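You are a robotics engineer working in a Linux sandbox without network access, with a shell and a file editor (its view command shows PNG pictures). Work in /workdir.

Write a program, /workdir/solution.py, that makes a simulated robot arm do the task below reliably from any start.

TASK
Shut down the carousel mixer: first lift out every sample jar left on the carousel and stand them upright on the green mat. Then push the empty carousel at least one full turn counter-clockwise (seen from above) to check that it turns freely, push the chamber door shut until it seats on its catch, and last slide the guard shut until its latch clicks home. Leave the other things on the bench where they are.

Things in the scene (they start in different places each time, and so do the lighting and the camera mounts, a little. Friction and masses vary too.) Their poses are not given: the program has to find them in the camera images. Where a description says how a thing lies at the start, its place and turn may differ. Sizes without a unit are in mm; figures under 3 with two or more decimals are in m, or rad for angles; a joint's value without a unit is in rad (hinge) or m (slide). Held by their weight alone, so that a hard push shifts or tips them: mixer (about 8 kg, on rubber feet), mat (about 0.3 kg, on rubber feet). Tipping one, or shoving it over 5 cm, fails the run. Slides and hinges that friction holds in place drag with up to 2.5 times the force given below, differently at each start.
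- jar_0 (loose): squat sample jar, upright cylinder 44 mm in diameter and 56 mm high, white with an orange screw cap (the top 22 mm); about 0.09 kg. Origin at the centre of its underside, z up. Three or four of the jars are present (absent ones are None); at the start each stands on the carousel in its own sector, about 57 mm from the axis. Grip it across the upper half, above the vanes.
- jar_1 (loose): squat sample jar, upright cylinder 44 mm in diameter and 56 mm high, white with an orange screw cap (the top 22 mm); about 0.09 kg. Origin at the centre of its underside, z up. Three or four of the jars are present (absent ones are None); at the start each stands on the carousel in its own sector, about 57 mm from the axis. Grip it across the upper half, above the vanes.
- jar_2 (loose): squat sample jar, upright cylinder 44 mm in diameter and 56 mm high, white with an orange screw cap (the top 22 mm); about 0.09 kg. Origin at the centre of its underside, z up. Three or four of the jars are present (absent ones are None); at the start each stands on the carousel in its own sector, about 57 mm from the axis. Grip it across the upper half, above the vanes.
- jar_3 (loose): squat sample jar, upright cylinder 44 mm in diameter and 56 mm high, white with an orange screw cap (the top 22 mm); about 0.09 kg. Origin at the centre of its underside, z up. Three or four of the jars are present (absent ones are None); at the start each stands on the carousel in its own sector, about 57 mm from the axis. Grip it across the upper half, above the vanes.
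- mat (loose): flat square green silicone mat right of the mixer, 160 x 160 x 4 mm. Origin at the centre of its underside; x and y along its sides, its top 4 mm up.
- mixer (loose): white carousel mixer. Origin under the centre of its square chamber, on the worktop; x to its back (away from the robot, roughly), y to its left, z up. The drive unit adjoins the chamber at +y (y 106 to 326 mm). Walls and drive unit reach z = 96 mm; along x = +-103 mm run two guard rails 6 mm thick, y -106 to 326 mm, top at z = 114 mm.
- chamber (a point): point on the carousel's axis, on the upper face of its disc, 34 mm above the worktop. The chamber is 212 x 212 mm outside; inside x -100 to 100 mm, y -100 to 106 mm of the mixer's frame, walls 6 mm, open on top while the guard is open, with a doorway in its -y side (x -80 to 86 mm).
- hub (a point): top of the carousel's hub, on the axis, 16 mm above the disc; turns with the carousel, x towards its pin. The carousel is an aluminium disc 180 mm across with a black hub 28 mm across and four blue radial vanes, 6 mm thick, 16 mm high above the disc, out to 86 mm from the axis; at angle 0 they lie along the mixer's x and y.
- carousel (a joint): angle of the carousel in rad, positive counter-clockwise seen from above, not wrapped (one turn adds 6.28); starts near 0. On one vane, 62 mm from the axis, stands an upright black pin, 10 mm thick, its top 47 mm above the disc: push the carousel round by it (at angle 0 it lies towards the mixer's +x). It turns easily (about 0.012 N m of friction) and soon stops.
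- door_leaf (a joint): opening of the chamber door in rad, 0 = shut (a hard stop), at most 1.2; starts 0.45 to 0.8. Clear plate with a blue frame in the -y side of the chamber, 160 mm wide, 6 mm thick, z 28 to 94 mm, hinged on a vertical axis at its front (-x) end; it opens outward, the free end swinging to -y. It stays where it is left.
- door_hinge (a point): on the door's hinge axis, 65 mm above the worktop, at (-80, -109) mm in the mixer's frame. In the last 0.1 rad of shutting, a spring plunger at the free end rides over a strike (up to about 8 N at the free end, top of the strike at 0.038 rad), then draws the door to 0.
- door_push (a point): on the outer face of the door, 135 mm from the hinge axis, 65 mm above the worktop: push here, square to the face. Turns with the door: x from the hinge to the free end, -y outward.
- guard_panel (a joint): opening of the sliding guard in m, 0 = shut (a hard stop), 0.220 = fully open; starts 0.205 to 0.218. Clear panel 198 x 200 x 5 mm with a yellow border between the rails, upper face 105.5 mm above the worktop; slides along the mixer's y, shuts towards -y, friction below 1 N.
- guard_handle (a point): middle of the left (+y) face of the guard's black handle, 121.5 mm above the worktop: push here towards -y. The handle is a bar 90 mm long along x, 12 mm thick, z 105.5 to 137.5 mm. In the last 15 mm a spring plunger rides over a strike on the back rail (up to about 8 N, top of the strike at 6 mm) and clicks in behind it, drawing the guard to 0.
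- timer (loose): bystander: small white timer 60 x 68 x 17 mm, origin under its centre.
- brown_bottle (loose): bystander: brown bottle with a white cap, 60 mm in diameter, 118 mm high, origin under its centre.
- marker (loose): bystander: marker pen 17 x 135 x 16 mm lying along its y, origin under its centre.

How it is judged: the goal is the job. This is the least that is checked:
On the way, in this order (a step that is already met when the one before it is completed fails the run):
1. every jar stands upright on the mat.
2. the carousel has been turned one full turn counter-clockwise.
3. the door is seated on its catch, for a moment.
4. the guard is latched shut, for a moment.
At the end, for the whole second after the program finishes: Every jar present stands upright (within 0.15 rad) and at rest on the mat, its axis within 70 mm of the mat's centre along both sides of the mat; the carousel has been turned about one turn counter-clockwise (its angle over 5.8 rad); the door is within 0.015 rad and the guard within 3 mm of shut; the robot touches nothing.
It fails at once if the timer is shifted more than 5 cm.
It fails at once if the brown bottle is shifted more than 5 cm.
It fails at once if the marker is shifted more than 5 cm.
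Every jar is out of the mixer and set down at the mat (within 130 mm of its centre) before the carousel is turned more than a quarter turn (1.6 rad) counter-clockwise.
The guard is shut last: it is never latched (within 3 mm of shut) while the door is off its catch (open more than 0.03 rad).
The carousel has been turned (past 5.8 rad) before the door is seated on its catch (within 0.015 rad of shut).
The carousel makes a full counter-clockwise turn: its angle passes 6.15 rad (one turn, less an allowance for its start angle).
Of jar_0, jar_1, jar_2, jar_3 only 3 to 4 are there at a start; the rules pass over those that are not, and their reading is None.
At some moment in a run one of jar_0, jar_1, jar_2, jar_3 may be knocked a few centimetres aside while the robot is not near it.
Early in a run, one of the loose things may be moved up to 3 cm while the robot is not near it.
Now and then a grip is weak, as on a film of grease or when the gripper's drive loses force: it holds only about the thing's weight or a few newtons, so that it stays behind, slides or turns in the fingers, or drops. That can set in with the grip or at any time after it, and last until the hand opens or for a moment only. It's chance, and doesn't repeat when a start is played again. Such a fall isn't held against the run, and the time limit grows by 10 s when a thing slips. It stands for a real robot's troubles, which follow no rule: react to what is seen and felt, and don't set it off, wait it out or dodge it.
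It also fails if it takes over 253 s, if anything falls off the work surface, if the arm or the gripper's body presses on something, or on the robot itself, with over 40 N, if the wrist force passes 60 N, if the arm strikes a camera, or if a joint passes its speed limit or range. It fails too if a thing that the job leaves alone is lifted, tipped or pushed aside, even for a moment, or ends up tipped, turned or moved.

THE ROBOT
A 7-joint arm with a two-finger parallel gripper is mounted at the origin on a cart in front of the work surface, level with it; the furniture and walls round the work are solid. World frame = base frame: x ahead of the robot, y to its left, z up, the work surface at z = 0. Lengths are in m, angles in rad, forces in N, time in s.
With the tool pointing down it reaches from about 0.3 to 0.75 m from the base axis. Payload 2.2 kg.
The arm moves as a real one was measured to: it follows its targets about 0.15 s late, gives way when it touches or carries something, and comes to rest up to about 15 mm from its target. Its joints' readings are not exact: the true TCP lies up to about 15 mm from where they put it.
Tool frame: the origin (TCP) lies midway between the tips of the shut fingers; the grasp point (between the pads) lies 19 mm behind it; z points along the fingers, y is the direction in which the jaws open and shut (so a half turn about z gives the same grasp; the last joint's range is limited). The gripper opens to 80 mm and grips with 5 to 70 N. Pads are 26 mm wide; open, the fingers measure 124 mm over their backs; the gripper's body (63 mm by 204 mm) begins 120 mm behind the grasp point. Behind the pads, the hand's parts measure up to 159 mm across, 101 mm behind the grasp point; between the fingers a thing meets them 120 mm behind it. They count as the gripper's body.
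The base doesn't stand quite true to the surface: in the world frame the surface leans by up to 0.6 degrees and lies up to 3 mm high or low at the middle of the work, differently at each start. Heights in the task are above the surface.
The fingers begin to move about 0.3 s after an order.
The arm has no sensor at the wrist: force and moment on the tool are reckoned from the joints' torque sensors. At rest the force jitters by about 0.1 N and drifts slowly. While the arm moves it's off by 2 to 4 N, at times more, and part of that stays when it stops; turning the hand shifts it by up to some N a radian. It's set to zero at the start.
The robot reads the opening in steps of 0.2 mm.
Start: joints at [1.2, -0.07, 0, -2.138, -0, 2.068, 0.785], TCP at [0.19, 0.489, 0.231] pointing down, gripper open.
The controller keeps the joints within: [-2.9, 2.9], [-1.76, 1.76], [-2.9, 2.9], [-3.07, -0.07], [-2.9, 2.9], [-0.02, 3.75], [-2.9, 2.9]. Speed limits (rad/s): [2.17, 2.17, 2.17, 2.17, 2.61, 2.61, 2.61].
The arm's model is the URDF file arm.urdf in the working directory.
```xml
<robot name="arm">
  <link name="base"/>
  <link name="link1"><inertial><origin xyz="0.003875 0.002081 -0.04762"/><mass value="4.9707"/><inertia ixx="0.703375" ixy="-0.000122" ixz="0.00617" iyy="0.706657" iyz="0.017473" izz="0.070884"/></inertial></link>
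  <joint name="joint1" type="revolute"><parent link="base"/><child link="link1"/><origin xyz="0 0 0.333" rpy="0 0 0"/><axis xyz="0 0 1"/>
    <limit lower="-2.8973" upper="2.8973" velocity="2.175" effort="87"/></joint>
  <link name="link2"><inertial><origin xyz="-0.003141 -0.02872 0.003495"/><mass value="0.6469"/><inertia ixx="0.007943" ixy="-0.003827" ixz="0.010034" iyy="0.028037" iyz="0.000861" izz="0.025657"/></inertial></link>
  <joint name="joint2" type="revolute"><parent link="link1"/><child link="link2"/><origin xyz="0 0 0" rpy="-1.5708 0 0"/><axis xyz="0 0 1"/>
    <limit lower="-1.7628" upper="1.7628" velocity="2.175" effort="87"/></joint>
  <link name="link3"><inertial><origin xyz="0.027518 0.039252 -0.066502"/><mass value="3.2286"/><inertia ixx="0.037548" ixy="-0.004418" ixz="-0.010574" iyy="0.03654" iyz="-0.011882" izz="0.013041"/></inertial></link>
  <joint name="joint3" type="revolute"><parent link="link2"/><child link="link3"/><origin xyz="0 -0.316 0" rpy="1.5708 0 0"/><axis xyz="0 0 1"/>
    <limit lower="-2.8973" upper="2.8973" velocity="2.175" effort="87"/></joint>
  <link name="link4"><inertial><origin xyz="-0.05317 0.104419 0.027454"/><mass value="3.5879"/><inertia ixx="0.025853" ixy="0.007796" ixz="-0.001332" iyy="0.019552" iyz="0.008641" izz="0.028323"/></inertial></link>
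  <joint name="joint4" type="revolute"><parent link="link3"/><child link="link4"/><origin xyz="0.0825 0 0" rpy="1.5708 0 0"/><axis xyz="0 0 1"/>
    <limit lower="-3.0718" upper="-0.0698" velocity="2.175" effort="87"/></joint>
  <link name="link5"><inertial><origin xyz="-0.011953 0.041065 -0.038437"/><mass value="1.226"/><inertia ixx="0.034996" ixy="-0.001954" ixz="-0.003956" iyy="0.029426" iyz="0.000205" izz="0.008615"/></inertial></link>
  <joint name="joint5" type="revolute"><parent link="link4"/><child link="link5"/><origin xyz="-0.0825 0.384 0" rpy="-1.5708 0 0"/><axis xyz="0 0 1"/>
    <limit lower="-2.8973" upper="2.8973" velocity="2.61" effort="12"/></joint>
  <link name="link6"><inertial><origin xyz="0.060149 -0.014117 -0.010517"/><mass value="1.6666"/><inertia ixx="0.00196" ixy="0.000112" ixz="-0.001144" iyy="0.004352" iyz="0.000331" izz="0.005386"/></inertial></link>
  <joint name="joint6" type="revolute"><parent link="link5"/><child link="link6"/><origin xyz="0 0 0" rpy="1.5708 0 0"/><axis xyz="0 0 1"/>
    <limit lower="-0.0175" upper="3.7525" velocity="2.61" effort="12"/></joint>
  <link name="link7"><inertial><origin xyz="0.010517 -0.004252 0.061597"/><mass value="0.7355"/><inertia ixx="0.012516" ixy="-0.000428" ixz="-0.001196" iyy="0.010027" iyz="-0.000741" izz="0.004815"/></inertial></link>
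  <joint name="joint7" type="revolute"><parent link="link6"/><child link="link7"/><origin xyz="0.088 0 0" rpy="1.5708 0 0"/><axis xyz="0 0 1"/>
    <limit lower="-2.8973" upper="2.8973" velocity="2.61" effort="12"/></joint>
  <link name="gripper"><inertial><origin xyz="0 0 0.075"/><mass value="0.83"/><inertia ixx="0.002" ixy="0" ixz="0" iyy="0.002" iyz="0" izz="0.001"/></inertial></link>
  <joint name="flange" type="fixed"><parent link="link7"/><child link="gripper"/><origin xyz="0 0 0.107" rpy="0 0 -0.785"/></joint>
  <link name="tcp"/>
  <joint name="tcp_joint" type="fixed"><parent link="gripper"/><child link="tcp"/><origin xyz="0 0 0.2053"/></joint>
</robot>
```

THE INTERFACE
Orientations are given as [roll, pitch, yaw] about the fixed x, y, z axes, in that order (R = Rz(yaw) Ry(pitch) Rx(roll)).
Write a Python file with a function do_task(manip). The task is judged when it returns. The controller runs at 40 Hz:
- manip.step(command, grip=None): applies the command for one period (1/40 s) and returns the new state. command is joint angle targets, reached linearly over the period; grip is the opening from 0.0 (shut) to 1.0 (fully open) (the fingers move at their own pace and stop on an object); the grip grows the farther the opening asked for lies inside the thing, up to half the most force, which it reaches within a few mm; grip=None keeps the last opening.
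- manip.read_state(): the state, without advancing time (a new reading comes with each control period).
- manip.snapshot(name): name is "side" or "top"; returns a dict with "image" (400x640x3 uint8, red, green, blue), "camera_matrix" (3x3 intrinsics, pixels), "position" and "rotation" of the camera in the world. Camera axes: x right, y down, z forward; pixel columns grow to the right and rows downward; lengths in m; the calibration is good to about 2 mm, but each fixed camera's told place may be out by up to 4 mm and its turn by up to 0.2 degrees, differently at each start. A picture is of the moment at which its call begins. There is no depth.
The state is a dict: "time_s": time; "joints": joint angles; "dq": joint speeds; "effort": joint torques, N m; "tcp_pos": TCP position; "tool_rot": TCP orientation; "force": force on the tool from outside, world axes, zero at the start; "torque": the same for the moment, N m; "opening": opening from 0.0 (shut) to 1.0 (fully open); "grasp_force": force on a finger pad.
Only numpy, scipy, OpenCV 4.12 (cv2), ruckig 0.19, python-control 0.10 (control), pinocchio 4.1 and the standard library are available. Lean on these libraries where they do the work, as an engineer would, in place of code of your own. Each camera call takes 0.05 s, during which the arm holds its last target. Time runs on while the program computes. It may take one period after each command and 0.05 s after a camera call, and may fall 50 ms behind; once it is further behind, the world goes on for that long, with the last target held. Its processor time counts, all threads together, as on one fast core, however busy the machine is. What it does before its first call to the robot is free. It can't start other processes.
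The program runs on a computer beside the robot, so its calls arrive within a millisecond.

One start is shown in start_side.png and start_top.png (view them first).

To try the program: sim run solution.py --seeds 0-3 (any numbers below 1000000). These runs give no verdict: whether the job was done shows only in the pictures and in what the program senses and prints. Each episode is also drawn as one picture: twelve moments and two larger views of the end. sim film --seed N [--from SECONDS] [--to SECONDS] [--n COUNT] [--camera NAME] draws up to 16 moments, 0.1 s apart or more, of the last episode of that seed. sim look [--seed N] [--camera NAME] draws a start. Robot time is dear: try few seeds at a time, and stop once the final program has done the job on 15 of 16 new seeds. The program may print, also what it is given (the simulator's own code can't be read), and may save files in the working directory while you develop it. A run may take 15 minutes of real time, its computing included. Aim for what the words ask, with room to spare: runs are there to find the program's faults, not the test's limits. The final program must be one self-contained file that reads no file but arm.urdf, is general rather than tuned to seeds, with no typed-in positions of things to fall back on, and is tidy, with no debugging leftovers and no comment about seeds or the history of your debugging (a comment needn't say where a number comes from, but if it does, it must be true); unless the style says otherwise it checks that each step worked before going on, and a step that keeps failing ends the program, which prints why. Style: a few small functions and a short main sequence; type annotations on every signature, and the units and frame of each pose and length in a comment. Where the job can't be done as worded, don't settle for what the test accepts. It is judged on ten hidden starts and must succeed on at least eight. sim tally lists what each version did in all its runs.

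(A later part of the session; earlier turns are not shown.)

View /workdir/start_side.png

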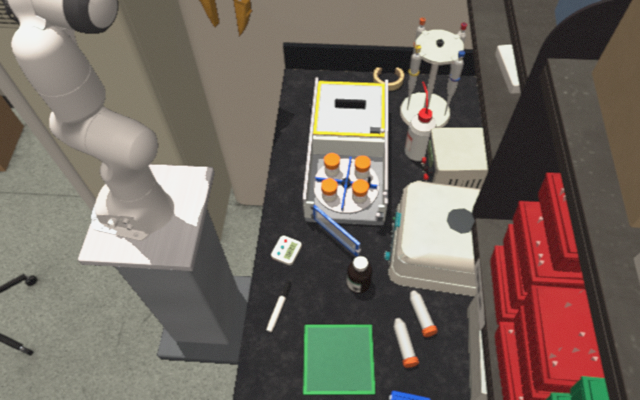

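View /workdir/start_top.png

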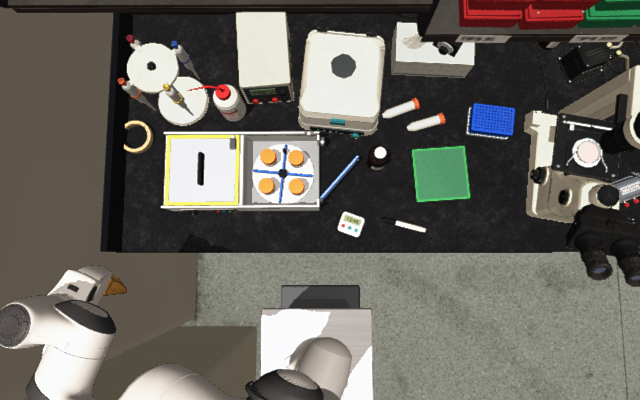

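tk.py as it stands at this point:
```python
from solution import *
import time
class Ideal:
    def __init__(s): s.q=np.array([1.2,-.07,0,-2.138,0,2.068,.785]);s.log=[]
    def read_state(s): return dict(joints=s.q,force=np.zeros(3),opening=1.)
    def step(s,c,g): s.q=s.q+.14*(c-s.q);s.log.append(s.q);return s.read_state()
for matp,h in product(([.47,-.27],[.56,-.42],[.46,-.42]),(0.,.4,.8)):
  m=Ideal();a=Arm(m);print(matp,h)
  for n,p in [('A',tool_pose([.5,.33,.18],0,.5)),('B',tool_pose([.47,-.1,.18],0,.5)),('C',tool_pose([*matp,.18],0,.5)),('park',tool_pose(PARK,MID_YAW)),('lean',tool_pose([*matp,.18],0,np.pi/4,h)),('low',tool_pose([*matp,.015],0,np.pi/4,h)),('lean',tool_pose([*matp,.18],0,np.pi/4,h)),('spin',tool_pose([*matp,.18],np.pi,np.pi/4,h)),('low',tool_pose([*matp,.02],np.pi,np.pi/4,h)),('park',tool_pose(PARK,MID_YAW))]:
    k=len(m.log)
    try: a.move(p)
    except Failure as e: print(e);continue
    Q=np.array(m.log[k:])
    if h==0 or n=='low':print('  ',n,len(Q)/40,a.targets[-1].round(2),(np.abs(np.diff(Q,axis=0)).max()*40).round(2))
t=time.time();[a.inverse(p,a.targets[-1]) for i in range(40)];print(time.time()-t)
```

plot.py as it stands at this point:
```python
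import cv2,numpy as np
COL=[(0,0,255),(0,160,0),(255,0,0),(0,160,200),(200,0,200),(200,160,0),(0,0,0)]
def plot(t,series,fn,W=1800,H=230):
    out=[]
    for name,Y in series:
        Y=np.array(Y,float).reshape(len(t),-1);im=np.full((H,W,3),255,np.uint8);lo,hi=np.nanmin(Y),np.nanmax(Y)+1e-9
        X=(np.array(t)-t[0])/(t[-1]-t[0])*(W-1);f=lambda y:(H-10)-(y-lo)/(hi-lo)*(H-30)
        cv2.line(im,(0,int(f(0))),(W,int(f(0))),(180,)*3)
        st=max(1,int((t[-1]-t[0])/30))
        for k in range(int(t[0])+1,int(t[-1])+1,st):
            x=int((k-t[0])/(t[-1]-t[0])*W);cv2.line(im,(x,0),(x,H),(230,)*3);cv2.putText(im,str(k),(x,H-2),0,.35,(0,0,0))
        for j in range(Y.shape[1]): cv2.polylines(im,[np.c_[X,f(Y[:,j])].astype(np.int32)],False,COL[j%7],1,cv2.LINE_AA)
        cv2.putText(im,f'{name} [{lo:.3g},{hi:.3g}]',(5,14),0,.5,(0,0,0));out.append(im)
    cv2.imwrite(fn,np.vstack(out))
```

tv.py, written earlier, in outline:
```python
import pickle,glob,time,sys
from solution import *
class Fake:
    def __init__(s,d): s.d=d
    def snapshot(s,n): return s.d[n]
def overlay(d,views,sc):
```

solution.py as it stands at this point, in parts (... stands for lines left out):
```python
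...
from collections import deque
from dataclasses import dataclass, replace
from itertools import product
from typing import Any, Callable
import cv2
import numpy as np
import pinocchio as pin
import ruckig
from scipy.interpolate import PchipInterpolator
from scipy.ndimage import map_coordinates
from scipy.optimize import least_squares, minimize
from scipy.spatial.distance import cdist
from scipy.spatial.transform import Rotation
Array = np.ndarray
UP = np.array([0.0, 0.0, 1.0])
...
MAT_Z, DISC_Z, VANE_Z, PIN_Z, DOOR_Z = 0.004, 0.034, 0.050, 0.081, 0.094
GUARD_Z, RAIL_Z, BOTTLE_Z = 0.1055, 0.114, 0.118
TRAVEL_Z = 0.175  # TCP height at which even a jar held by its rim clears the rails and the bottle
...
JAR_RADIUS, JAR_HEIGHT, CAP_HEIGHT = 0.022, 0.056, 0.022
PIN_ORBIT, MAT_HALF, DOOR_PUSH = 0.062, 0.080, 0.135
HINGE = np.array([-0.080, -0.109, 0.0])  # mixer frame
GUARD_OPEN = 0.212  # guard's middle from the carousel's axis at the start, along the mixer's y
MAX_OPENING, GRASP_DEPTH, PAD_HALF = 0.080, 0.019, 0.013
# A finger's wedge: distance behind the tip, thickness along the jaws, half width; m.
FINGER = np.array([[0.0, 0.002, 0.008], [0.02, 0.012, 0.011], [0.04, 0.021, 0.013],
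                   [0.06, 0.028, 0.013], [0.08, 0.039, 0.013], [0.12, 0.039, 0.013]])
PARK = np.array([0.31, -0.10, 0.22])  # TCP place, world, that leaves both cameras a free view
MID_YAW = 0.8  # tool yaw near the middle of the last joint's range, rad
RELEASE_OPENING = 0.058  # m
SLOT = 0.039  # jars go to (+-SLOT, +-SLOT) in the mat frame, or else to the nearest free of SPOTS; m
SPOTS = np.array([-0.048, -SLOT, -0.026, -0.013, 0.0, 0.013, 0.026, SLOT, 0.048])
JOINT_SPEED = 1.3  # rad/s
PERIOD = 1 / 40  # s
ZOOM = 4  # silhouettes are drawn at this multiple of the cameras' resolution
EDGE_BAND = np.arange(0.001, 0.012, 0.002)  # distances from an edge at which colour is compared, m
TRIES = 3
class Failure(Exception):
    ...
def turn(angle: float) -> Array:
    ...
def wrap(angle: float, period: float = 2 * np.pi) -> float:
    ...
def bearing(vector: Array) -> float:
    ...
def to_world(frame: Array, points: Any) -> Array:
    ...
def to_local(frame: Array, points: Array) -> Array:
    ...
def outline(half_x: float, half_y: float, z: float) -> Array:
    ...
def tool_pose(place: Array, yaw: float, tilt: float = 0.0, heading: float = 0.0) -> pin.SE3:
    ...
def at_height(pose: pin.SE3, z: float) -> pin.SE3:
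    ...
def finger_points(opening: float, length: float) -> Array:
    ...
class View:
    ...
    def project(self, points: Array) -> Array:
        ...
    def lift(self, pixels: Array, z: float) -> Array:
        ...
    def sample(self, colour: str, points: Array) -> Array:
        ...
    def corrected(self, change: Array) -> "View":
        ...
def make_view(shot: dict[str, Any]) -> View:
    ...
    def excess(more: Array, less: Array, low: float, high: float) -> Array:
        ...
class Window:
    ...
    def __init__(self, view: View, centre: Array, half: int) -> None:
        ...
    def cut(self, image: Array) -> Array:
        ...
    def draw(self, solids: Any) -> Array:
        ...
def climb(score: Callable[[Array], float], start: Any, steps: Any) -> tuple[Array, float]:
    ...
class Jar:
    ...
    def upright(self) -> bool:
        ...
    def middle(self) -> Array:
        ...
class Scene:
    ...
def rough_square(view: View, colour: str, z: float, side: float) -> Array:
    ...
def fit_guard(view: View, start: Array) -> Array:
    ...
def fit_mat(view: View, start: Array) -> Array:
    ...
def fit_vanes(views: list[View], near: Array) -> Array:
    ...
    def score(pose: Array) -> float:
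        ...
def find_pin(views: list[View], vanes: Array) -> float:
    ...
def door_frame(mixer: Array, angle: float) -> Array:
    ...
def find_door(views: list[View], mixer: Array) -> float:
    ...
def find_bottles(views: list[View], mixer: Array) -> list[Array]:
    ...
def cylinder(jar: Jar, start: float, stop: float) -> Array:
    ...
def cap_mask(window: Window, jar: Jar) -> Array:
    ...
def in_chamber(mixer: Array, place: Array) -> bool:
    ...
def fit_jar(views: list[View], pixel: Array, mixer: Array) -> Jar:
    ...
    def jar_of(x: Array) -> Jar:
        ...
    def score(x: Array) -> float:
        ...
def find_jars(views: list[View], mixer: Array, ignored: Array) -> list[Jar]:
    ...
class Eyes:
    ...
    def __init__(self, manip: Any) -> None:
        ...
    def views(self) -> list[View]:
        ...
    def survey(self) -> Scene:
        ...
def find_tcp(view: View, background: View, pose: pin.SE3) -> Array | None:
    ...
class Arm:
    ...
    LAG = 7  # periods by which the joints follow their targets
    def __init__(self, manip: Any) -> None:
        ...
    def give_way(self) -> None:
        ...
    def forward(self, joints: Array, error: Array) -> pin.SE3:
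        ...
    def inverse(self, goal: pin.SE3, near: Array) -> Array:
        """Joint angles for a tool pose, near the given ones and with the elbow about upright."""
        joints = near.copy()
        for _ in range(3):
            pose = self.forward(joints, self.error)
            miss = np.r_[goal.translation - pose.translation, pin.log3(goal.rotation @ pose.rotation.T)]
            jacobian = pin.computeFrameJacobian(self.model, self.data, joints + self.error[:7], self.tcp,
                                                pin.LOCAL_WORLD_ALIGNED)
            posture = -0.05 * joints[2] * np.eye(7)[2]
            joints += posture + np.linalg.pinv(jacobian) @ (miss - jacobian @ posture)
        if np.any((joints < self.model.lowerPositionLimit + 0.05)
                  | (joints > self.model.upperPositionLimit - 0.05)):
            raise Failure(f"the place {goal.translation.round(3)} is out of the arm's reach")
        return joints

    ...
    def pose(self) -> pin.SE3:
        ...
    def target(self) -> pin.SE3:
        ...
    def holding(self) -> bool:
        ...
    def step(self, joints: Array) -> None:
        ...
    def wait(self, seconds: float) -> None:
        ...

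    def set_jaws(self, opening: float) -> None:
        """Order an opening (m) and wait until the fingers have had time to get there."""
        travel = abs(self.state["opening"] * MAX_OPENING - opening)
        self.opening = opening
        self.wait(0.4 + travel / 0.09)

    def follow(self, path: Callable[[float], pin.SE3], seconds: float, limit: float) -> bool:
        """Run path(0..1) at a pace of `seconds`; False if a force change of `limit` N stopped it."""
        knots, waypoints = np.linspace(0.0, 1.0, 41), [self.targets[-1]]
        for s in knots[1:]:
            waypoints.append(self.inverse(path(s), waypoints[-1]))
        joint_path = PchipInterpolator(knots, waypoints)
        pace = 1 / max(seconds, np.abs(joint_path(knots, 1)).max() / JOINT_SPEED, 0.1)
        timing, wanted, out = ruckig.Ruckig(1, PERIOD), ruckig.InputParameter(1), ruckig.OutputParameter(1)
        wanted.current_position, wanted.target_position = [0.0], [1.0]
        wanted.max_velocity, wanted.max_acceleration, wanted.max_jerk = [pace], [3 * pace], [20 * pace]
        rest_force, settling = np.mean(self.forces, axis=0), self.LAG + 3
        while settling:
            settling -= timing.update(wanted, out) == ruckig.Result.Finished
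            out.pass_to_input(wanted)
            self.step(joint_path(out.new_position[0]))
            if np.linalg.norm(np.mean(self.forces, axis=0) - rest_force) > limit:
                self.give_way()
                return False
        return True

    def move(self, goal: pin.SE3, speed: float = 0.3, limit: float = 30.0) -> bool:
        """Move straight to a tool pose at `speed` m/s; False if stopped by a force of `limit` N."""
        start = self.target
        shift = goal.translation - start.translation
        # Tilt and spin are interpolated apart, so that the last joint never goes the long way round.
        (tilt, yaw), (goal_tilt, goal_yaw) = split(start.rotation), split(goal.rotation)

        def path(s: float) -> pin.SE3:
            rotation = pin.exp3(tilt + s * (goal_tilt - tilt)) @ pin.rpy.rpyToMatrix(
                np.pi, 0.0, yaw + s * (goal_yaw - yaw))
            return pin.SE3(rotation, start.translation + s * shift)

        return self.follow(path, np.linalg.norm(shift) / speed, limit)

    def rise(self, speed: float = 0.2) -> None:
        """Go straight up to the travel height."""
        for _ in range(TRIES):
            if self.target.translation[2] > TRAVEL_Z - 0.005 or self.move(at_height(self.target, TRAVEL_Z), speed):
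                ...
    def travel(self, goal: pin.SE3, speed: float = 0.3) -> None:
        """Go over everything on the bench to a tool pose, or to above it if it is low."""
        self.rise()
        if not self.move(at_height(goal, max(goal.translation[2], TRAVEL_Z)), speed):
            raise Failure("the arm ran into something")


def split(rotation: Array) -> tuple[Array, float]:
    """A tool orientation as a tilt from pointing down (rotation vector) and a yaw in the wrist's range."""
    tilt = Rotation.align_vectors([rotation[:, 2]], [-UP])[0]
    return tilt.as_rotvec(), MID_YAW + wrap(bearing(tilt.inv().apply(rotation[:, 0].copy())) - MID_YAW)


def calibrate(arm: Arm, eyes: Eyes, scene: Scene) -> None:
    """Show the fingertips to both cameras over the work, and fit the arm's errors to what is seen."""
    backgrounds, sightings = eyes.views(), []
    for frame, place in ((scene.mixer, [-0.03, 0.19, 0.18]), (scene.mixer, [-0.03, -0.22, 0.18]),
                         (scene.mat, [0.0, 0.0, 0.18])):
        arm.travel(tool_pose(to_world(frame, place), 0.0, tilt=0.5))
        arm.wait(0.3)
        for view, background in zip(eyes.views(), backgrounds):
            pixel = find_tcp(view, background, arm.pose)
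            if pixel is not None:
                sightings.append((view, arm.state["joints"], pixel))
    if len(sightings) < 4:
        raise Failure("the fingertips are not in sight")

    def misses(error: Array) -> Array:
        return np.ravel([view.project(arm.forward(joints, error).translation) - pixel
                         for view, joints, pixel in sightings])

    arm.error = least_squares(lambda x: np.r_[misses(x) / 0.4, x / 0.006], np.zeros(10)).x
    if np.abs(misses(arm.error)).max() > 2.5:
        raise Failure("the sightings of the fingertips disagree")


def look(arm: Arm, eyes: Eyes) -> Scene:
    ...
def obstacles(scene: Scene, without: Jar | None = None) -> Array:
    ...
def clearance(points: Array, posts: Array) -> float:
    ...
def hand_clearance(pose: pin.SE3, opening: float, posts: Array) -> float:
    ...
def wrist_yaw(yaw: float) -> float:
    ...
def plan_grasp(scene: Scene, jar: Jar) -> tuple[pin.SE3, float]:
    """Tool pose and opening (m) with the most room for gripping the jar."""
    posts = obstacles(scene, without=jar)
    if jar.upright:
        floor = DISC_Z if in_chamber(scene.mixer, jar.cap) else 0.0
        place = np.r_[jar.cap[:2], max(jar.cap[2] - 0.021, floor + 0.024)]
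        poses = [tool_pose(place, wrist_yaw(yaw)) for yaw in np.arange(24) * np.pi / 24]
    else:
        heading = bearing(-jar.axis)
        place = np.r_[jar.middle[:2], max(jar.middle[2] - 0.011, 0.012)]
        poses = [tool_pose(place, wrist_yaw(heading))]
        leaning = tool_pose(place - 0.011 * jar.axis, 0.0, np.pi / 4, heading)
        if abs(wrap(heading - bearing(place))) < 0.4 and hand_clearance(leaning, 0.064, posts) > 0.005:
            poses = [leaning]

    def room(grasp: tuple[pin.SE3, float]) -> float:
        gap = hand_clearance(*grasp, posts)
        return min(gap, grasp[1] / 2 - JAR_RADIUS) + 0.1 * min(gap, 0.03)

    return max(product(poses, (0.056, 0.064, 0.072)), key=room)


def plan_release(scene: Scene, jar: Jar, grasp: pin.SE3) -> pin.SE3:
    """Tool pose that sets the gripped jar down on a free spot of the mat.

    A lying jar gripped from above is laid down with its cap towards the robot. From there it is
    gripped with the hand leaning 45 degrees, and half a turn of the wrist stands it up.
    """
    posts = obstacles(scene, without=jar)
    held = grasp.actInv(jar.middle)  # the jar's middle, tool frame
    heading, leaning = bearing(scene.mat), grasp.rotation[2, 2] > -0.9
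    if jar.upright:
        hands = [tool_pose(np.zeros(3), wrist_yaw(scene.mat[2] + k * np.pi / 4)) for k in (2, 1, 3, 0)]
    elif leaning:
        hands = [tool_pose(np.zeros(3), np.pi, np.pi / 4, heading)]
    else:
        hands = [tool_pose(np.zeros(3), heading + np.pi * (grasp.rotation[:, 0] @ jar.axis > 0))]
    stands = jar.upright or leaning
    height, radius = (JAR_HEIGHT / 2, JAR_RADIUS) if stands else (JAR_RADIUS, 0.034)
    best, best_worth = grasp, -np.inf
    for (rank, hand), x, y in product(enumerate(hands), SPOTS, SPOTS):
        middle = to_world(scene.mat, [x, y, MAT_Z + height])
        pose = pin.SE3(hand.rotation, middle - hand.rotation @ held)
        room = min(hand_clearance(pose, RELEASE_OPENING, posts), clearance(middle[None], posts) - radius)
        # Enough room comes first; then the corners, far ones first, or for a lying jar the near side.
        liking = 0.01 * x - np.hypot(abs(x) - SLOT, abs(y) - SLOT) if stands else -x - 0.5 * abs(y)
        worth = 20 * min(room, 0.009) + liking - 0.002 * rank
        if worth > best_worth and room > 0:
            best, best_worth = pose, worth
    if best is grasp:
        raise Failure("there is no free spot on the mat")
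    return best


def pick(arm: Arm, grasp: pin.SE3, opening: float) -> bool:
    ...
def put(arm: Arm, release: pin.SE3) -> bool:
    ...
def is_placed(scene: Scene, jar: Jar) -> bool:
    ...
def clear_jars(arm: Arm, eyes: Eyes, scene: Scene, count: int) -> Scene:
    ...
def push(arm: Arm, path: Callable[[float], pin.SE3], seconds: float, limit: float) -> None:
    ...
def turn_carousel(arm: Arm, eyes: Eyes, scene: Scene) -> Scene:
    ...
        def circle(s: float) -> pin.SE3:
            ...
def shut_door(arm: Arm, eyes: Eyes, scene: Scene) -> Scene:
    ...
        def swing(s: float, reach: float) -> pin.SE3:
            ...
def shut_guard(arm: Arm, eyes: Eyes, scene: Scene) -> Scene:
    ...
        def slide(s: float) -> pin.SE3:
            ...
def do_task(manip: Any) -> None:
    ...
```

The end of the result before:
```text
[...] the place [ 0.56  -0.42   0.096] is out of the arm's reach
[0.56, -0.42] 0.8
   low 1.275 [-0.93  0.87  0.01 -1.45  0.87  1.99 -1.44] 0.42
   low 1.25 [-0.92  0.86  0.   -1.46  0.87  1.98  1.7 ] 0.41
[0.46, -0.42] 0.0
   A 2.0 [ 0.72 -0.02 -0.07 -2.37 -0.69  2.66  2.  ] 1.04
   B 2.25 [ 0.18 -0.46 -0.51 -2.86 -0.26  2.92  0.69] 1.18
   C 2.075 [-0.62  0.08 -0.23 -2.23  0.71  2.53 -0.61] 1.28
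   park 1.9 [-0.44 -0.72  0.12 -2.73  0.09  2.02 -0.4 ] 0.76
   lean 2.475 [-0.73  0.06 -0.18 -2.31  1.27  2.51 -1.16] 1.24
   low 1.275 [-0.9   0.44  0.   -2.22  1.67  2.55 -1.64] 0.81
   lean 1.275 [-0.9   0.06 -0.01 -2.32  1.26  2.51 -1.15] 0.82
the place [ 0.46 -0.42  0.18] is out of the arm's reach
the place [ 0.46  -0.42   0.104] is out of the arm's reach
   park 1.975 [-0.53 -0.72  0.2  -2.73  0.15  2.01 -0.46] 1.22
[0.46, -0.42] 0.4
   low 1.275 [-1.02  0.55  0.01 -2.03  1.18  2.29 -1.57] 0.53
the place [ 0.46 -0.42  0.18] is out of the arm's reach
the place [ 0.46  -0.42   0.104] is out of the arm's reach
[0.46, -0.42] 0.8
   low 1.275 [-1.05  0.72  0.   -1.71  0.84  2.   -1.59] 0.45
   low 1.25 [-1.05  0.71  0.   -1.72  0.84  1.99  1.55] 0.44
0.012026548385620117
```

```bash
cd /workdir; python - <<'E'
s=open('solution.py').read()
a=s.index('        if np.any((joints <');b=s.index('        return joints\n')
s=s[:a]+s[b:]
s=s.replace('''    def follow(self''','''    def plan(self, path: Callable[[float], pin.SE3]) -> PchipInterpolator:
        """Joint angles along path(0..1). The last joint goes the other way round if its range needs it."""
        knots, waypoints = np.linspace(0.0, 1.0, 41), [self.targets[-1]]
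        for s in knots[1:]:
            waypoints.append(self.inverse(path(s), waypoints[-1]))
        joints = np.array(waypoints)
        joints[:, 6] += knots * (wrap(joints[-1, 6]) - joints[-1, 6])
        low, high = self.model.lowerPositionLimit + 0.08, self.model.upperPositionLimit - 0.08
        if np.any((joints < low) | (joints > high)):
            raise Failure(f"the place {path(1.0).translation.round(3)} is out of the arm's reach")
        return PchipInterpolator(knots, joints)

    def follow(self''')
a=s.index('        knots, waypoints',s.index('def follow'));b=s.index('        timing, wanted')
s=s[:a]+'''        joint_path = self.plan(path)
        pace = 1 / max(seconds, np.abs(joint_path(joint_path.x, 1)).max() / JOINT_SPEED, 0.1)
'''+s[b:]
a=s.index('        # Tilt and spin');b=s.index('        return self.follow(path, np')
s=s[:a]+'''        tilt = Rotation.align_vectors([goal.rotation[:, 2]], [start.rotation[:, 2]])[0].as_rotvec()
        spin = bearing((pin.exp3(tilt) @ start.rotation).T @ goal.rotation[:, 0])

        def path(s: float) -> pin.SE3:
            return pin.SE3(pin.exp3(s * tilt) @ start.rotation @ turn(s * spin), start.translation + s * shift)

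'''+s[b:]
a=s.index('def split(');b=s.index('def calibrate')
s=s[:a]+s[b:]
s=s.replace('''        poses = [tool_pose(place, wrist_yaw(heading))]
        leaning = tool_pose(place - 0.011 * jar.axis, 0.0, np.pi / 4, heading)
        if abs(wrap(heading - bearing(place))) < 0.4 and hand_clearance(leaning, 0.064, posts) > 0.005:
''','''        in_range = abs(wrap(MID_YAW + bearing(place) - heading)) < 2.65
        poses = [tool_pose(place, heading if in_range else heading + np.pi)]
        leaning = tool_pose(place - 0.008 * jar.axis, 0.0, np.pi / 4, heading)
        if (abs(wrap(heading - LEAN_HEADING)) < 0.3 and np.abs(to_local(scene.mat, place)).max() < MAT_HALF
                and hand_clearance(leaning, 0.056, posts) > 0.003):
''')
s=s.replace('''    heading, leaning = bearing(scene.mat), grasp.rotation[2, 2] > -0.9''','''    leaning = grasp.rotation[2, 2] > -0.9''')
s=s.replace('''np.pi, np.pi / 4, heading)]''','''np.pi, np.pi / 4, LEAN_HEADING)]''')
s=s.replace('''    else:
        hands = [tool_pose(np.zeros(3), heading + np.pi * (grasp.rotation[:, 0] @ jar.axis > 0))]''','''    else:  # if the wrist's range forced a reversed grip, the jar is laid crosswise and gripped anew
        hands = [tool_pose(np.zeros(3), LEAN_HEADING + np.pi / 2 * (grasp.rotation[:, 0] @ jar.axis > 0))]''')
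s=s.replace('RELEASE_OPENING = ','LEAN_HEADING = 0.15  # world direction in which a leaning hand points when it stands a jar up, rad\nRELEASE_OPENING = ',1)
open('solution.py','w').write(s)
E
sed -i 's/(0.,.4,.8)/(-.15,.15,.45)/;s/h==0 or //' tk.py; python tk.py; python mkdev.py; time sim run dev.py --seeds 0
```

```text
[0.47, -0.27] -0.15
   low 2.525 [-0.52  0.25 -0.07 -2.51  2.38  2.67 -1.96] 1.03
   low 1.575 [-0.57  0.24 -0.02 -2.51  2.37  2.68  1.18] 0.99
[0.47, -0.27] 0.15
   low 1.35 [-0.68  0.28 -0.02 -2.47  1.87  2.55 -1.82] 0.98
   low 1.25 [-0.7   0.27 -0.   -2.48  1.86  2.55  1.34] 1.04
[0.47, -0.27] 0.45
   low 1.275 [-0.79  0.35  0.   -2.37  1.45  2.4  -1.74] 0.74
   low 1.25 [-0.8   0.33  0.01 -2.37  1.43  2.4   1.42] 0.73
[0.56, -0.42] -0.15
   low 1.275 [-0.7   0.56 -0.   -2.01  1.9   2.74 -1.55] 0.96
   low 1.25 [-0.7   0.55  0.   -2.02  1.89  2.74  1.61] 0.97
[0.56, -0.42] 0.15
   low 1.275 [-0.81  0.6   0.02 -1.95  1.47  2.53 -1.45] 0.63
   low 1.25 [-0.82  0.59  0.02 -1.96  1.46  2.54  1.7 ] 0.65
[0.56, -0.42] 0.45
   low 1.275 [-0.89  0.69  0.01 -1.78  1.15  2.3  -1.42] 0.49
   low 1.25 [-0.89  0.68  0.02 -1.78  1.14  2.3   1.73] 0.48
[0.46, -0.42] -0.15
   low 1.275 [-0.84  0.42 -0.01 -2.25  1.9   2.63 -1.69] 0.97
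   low 1.25 [-0.85  0.4  -0.   -2.25  1.89  2.64  1.46] 0.97
[0.46, -0.42] 0.15
   low 1.275 [-0.96  0.47  0.01 -2.16  1.47  2.46 -1.6 ] 0.67
   low 1.25 [-0.96  0.46  0.02 -2.17  1.46  2.46  1.55] 0.68
[0.46, -0.42] 0.45
   low 1.275 [-1.02  0.57  0.01 -1.99  1.13  2.26 -1.57] 0.52
   low 1.25 [-1.03  0.56  0.02 -2.    1.12  2.26  1.58] 0.52
0.01114511489868164
seed 0: ran (143.51 s, 2.28 s of it while the program computed)
  peaks (forces smoothed over 0.04 s; joint_speed as a share of its limit): {'wrist_N': 22.2, 'joint_speed': 0.58}
  printed:
    t=0.4 mix[0.523, 0.131, -0.118] g=213.8 d=0.760 c=0.06 C[36,43,79] C[41,-39,79] C[-41,-45,79] C[-43,43,80]
     cal [[1.3, -0.5, -8.9], [1.2, 2.2, -8.8], [3.5, 5.8, -9.0]] res [[0.3, -0.2], [-0.4, -0.5], [-0.3, -0.3], [-0.1, -0.0], [-0.1, 0.3], [0.1, 0.3]]
    t=9.9 mix[0.523, 0.131, -0.118] g=213.8 d=0.760 c=0.06 C[36,43,79] C[41,-40,79] C[-41,-45,79] C[-43,43,80]
       stop t=24.3 lim 6 short [0.8, -0.9, 6.9]
    t=28.6 mix[0.523, 0.131, -0.118] g=213.7 d=0.802 c=0.06 M[39,-40,52] C[41,-40,79] C[-41,-45,79] C[-43,43,80]
       stop t=42.1 lim 6 short [0.4, 0.2, 7.4]
    t=46.1 mix[0.523, 0.131, -0.118] g=213.8 d=0.796 c=0.06 M[-27,-20,51] M[39,43,53] C[-41,-45,79] C[-43,43,80]
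       stop t=60.2 lim 6 short [0.3, -0.4, 7.6]
    t=64.5 mix[0.523, 0.131, -0.118] g=213.8 d=0.787 c=0.06 M[-28,-19,51] M[39,44,52] M[38,-35,51] C[-41,-44,78]
       stop t=77.9 lim 6 short [0.4, -0.4, 6.2]
    t=81.9 mix[0.523, 0.131, -0.119] g=213.8 d=0.784 c=0.06 M[-28,-19,52] M[39,44,52] M[38,-35,50] M[-39,39,52]
    t=95.3 mix[0.523, 0.131, -0.118] g=213.7 d=0.757 c=-2.72 M[-28,-19,52] M[38,44,53] M[38,-35,51] M[-39,39,52]
       stop t=103.8 lim 15 short [-14.7, -23.1, -0.2]
    t=107.4 mix[0.523, 0.131, -0.118] g=213.8 d=0.757 c=-0.01 M[-28,-19,52] M[38,44,52] M[38,-35,50] M[-39,39,52]
    t=116.9 mix[0.523, 0.131, -0.118] g=213.8 d=0.793 c=0.44 M[-28,-19,52] M[39,44,52] M[38,-35,51] M[-39,39,52]
    t=128.7 mix[0.523, 0.131, -0.119] g=213.7 d=0.016 c=0.45 M[-28,-19,52] M[-39,39,52] M[39,44,52] M[38,-35,51]
    t=141.7 mix[0.523, 0.131, -0.119] g=0.1 d=0.031 c=1.57 M[-28,-19,52] M[39,44,52] M[38,-35,51] M[-39,39,52]
    done: 4 jars on the mat, carousel turned, door and guard shut
    data/r_9079716759.pkl
seed 0 drawn, picture: /workdir/pics/film_15_0.png
1 run

real	5m11.806s
user	0m0.059s
sys	0m0.008s
```

View /workdir/pics/film_15_0.png

```bash
cd /workdir; cat > pl.py <<'E'
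import sys,pickle,numpy as np
from plot import plot
L=pickle.load(open(sys.argv[1],'rb'));a,b=float(sys.argv[2]),float(sys.argv[3])
S=[s for s in L['steps'] if a<=s[0]['time_s']<=b];t=[s[0]['time_s'] for s in S]
plot(t,[('pos',[s[2] for s in S]),('err mm',np.clip([(s[2]-s[1])*1e3 for s in S],-15,15)),('force',[s[0]['force'] for s in S]),('open mm/grasp N',[[s[0]['opening']*80,s[0]['grasp_force']] for s in S])],sys.argv[4] if len(sys.argv)>4 else 'a.png')
E
python pl.py data/r_9079716759.pkl 8 48 a.png;python pl.py data/r_9079716759.pkl 82 142 b.png
python - <<'E'
from tv import *
L=pickle.load(open('data/r_9079716759.pkl','rb'));rows=[]
for t,d,ch in [L['surveys'][i] for i in(3,-4,-2,-1)]:
    rows.append(np.hstack([cv2.resize(d['top']['image'][140:240,230:470,::-1],None,fx=4.5,fy=4.5,interpolation=cv2.INTER_CUBIC),cv2.resize(d['side']['image'][130:230,280:400,::-1],None,fx=4.5,fy=4.5,interpolation=cv2.INTER_CUBIC)]))
cv2.imwrite('c.png',np.vstack(rows))
E
```

View /workdir/a.png

View /workdir/b.png

View /workdir/c.png

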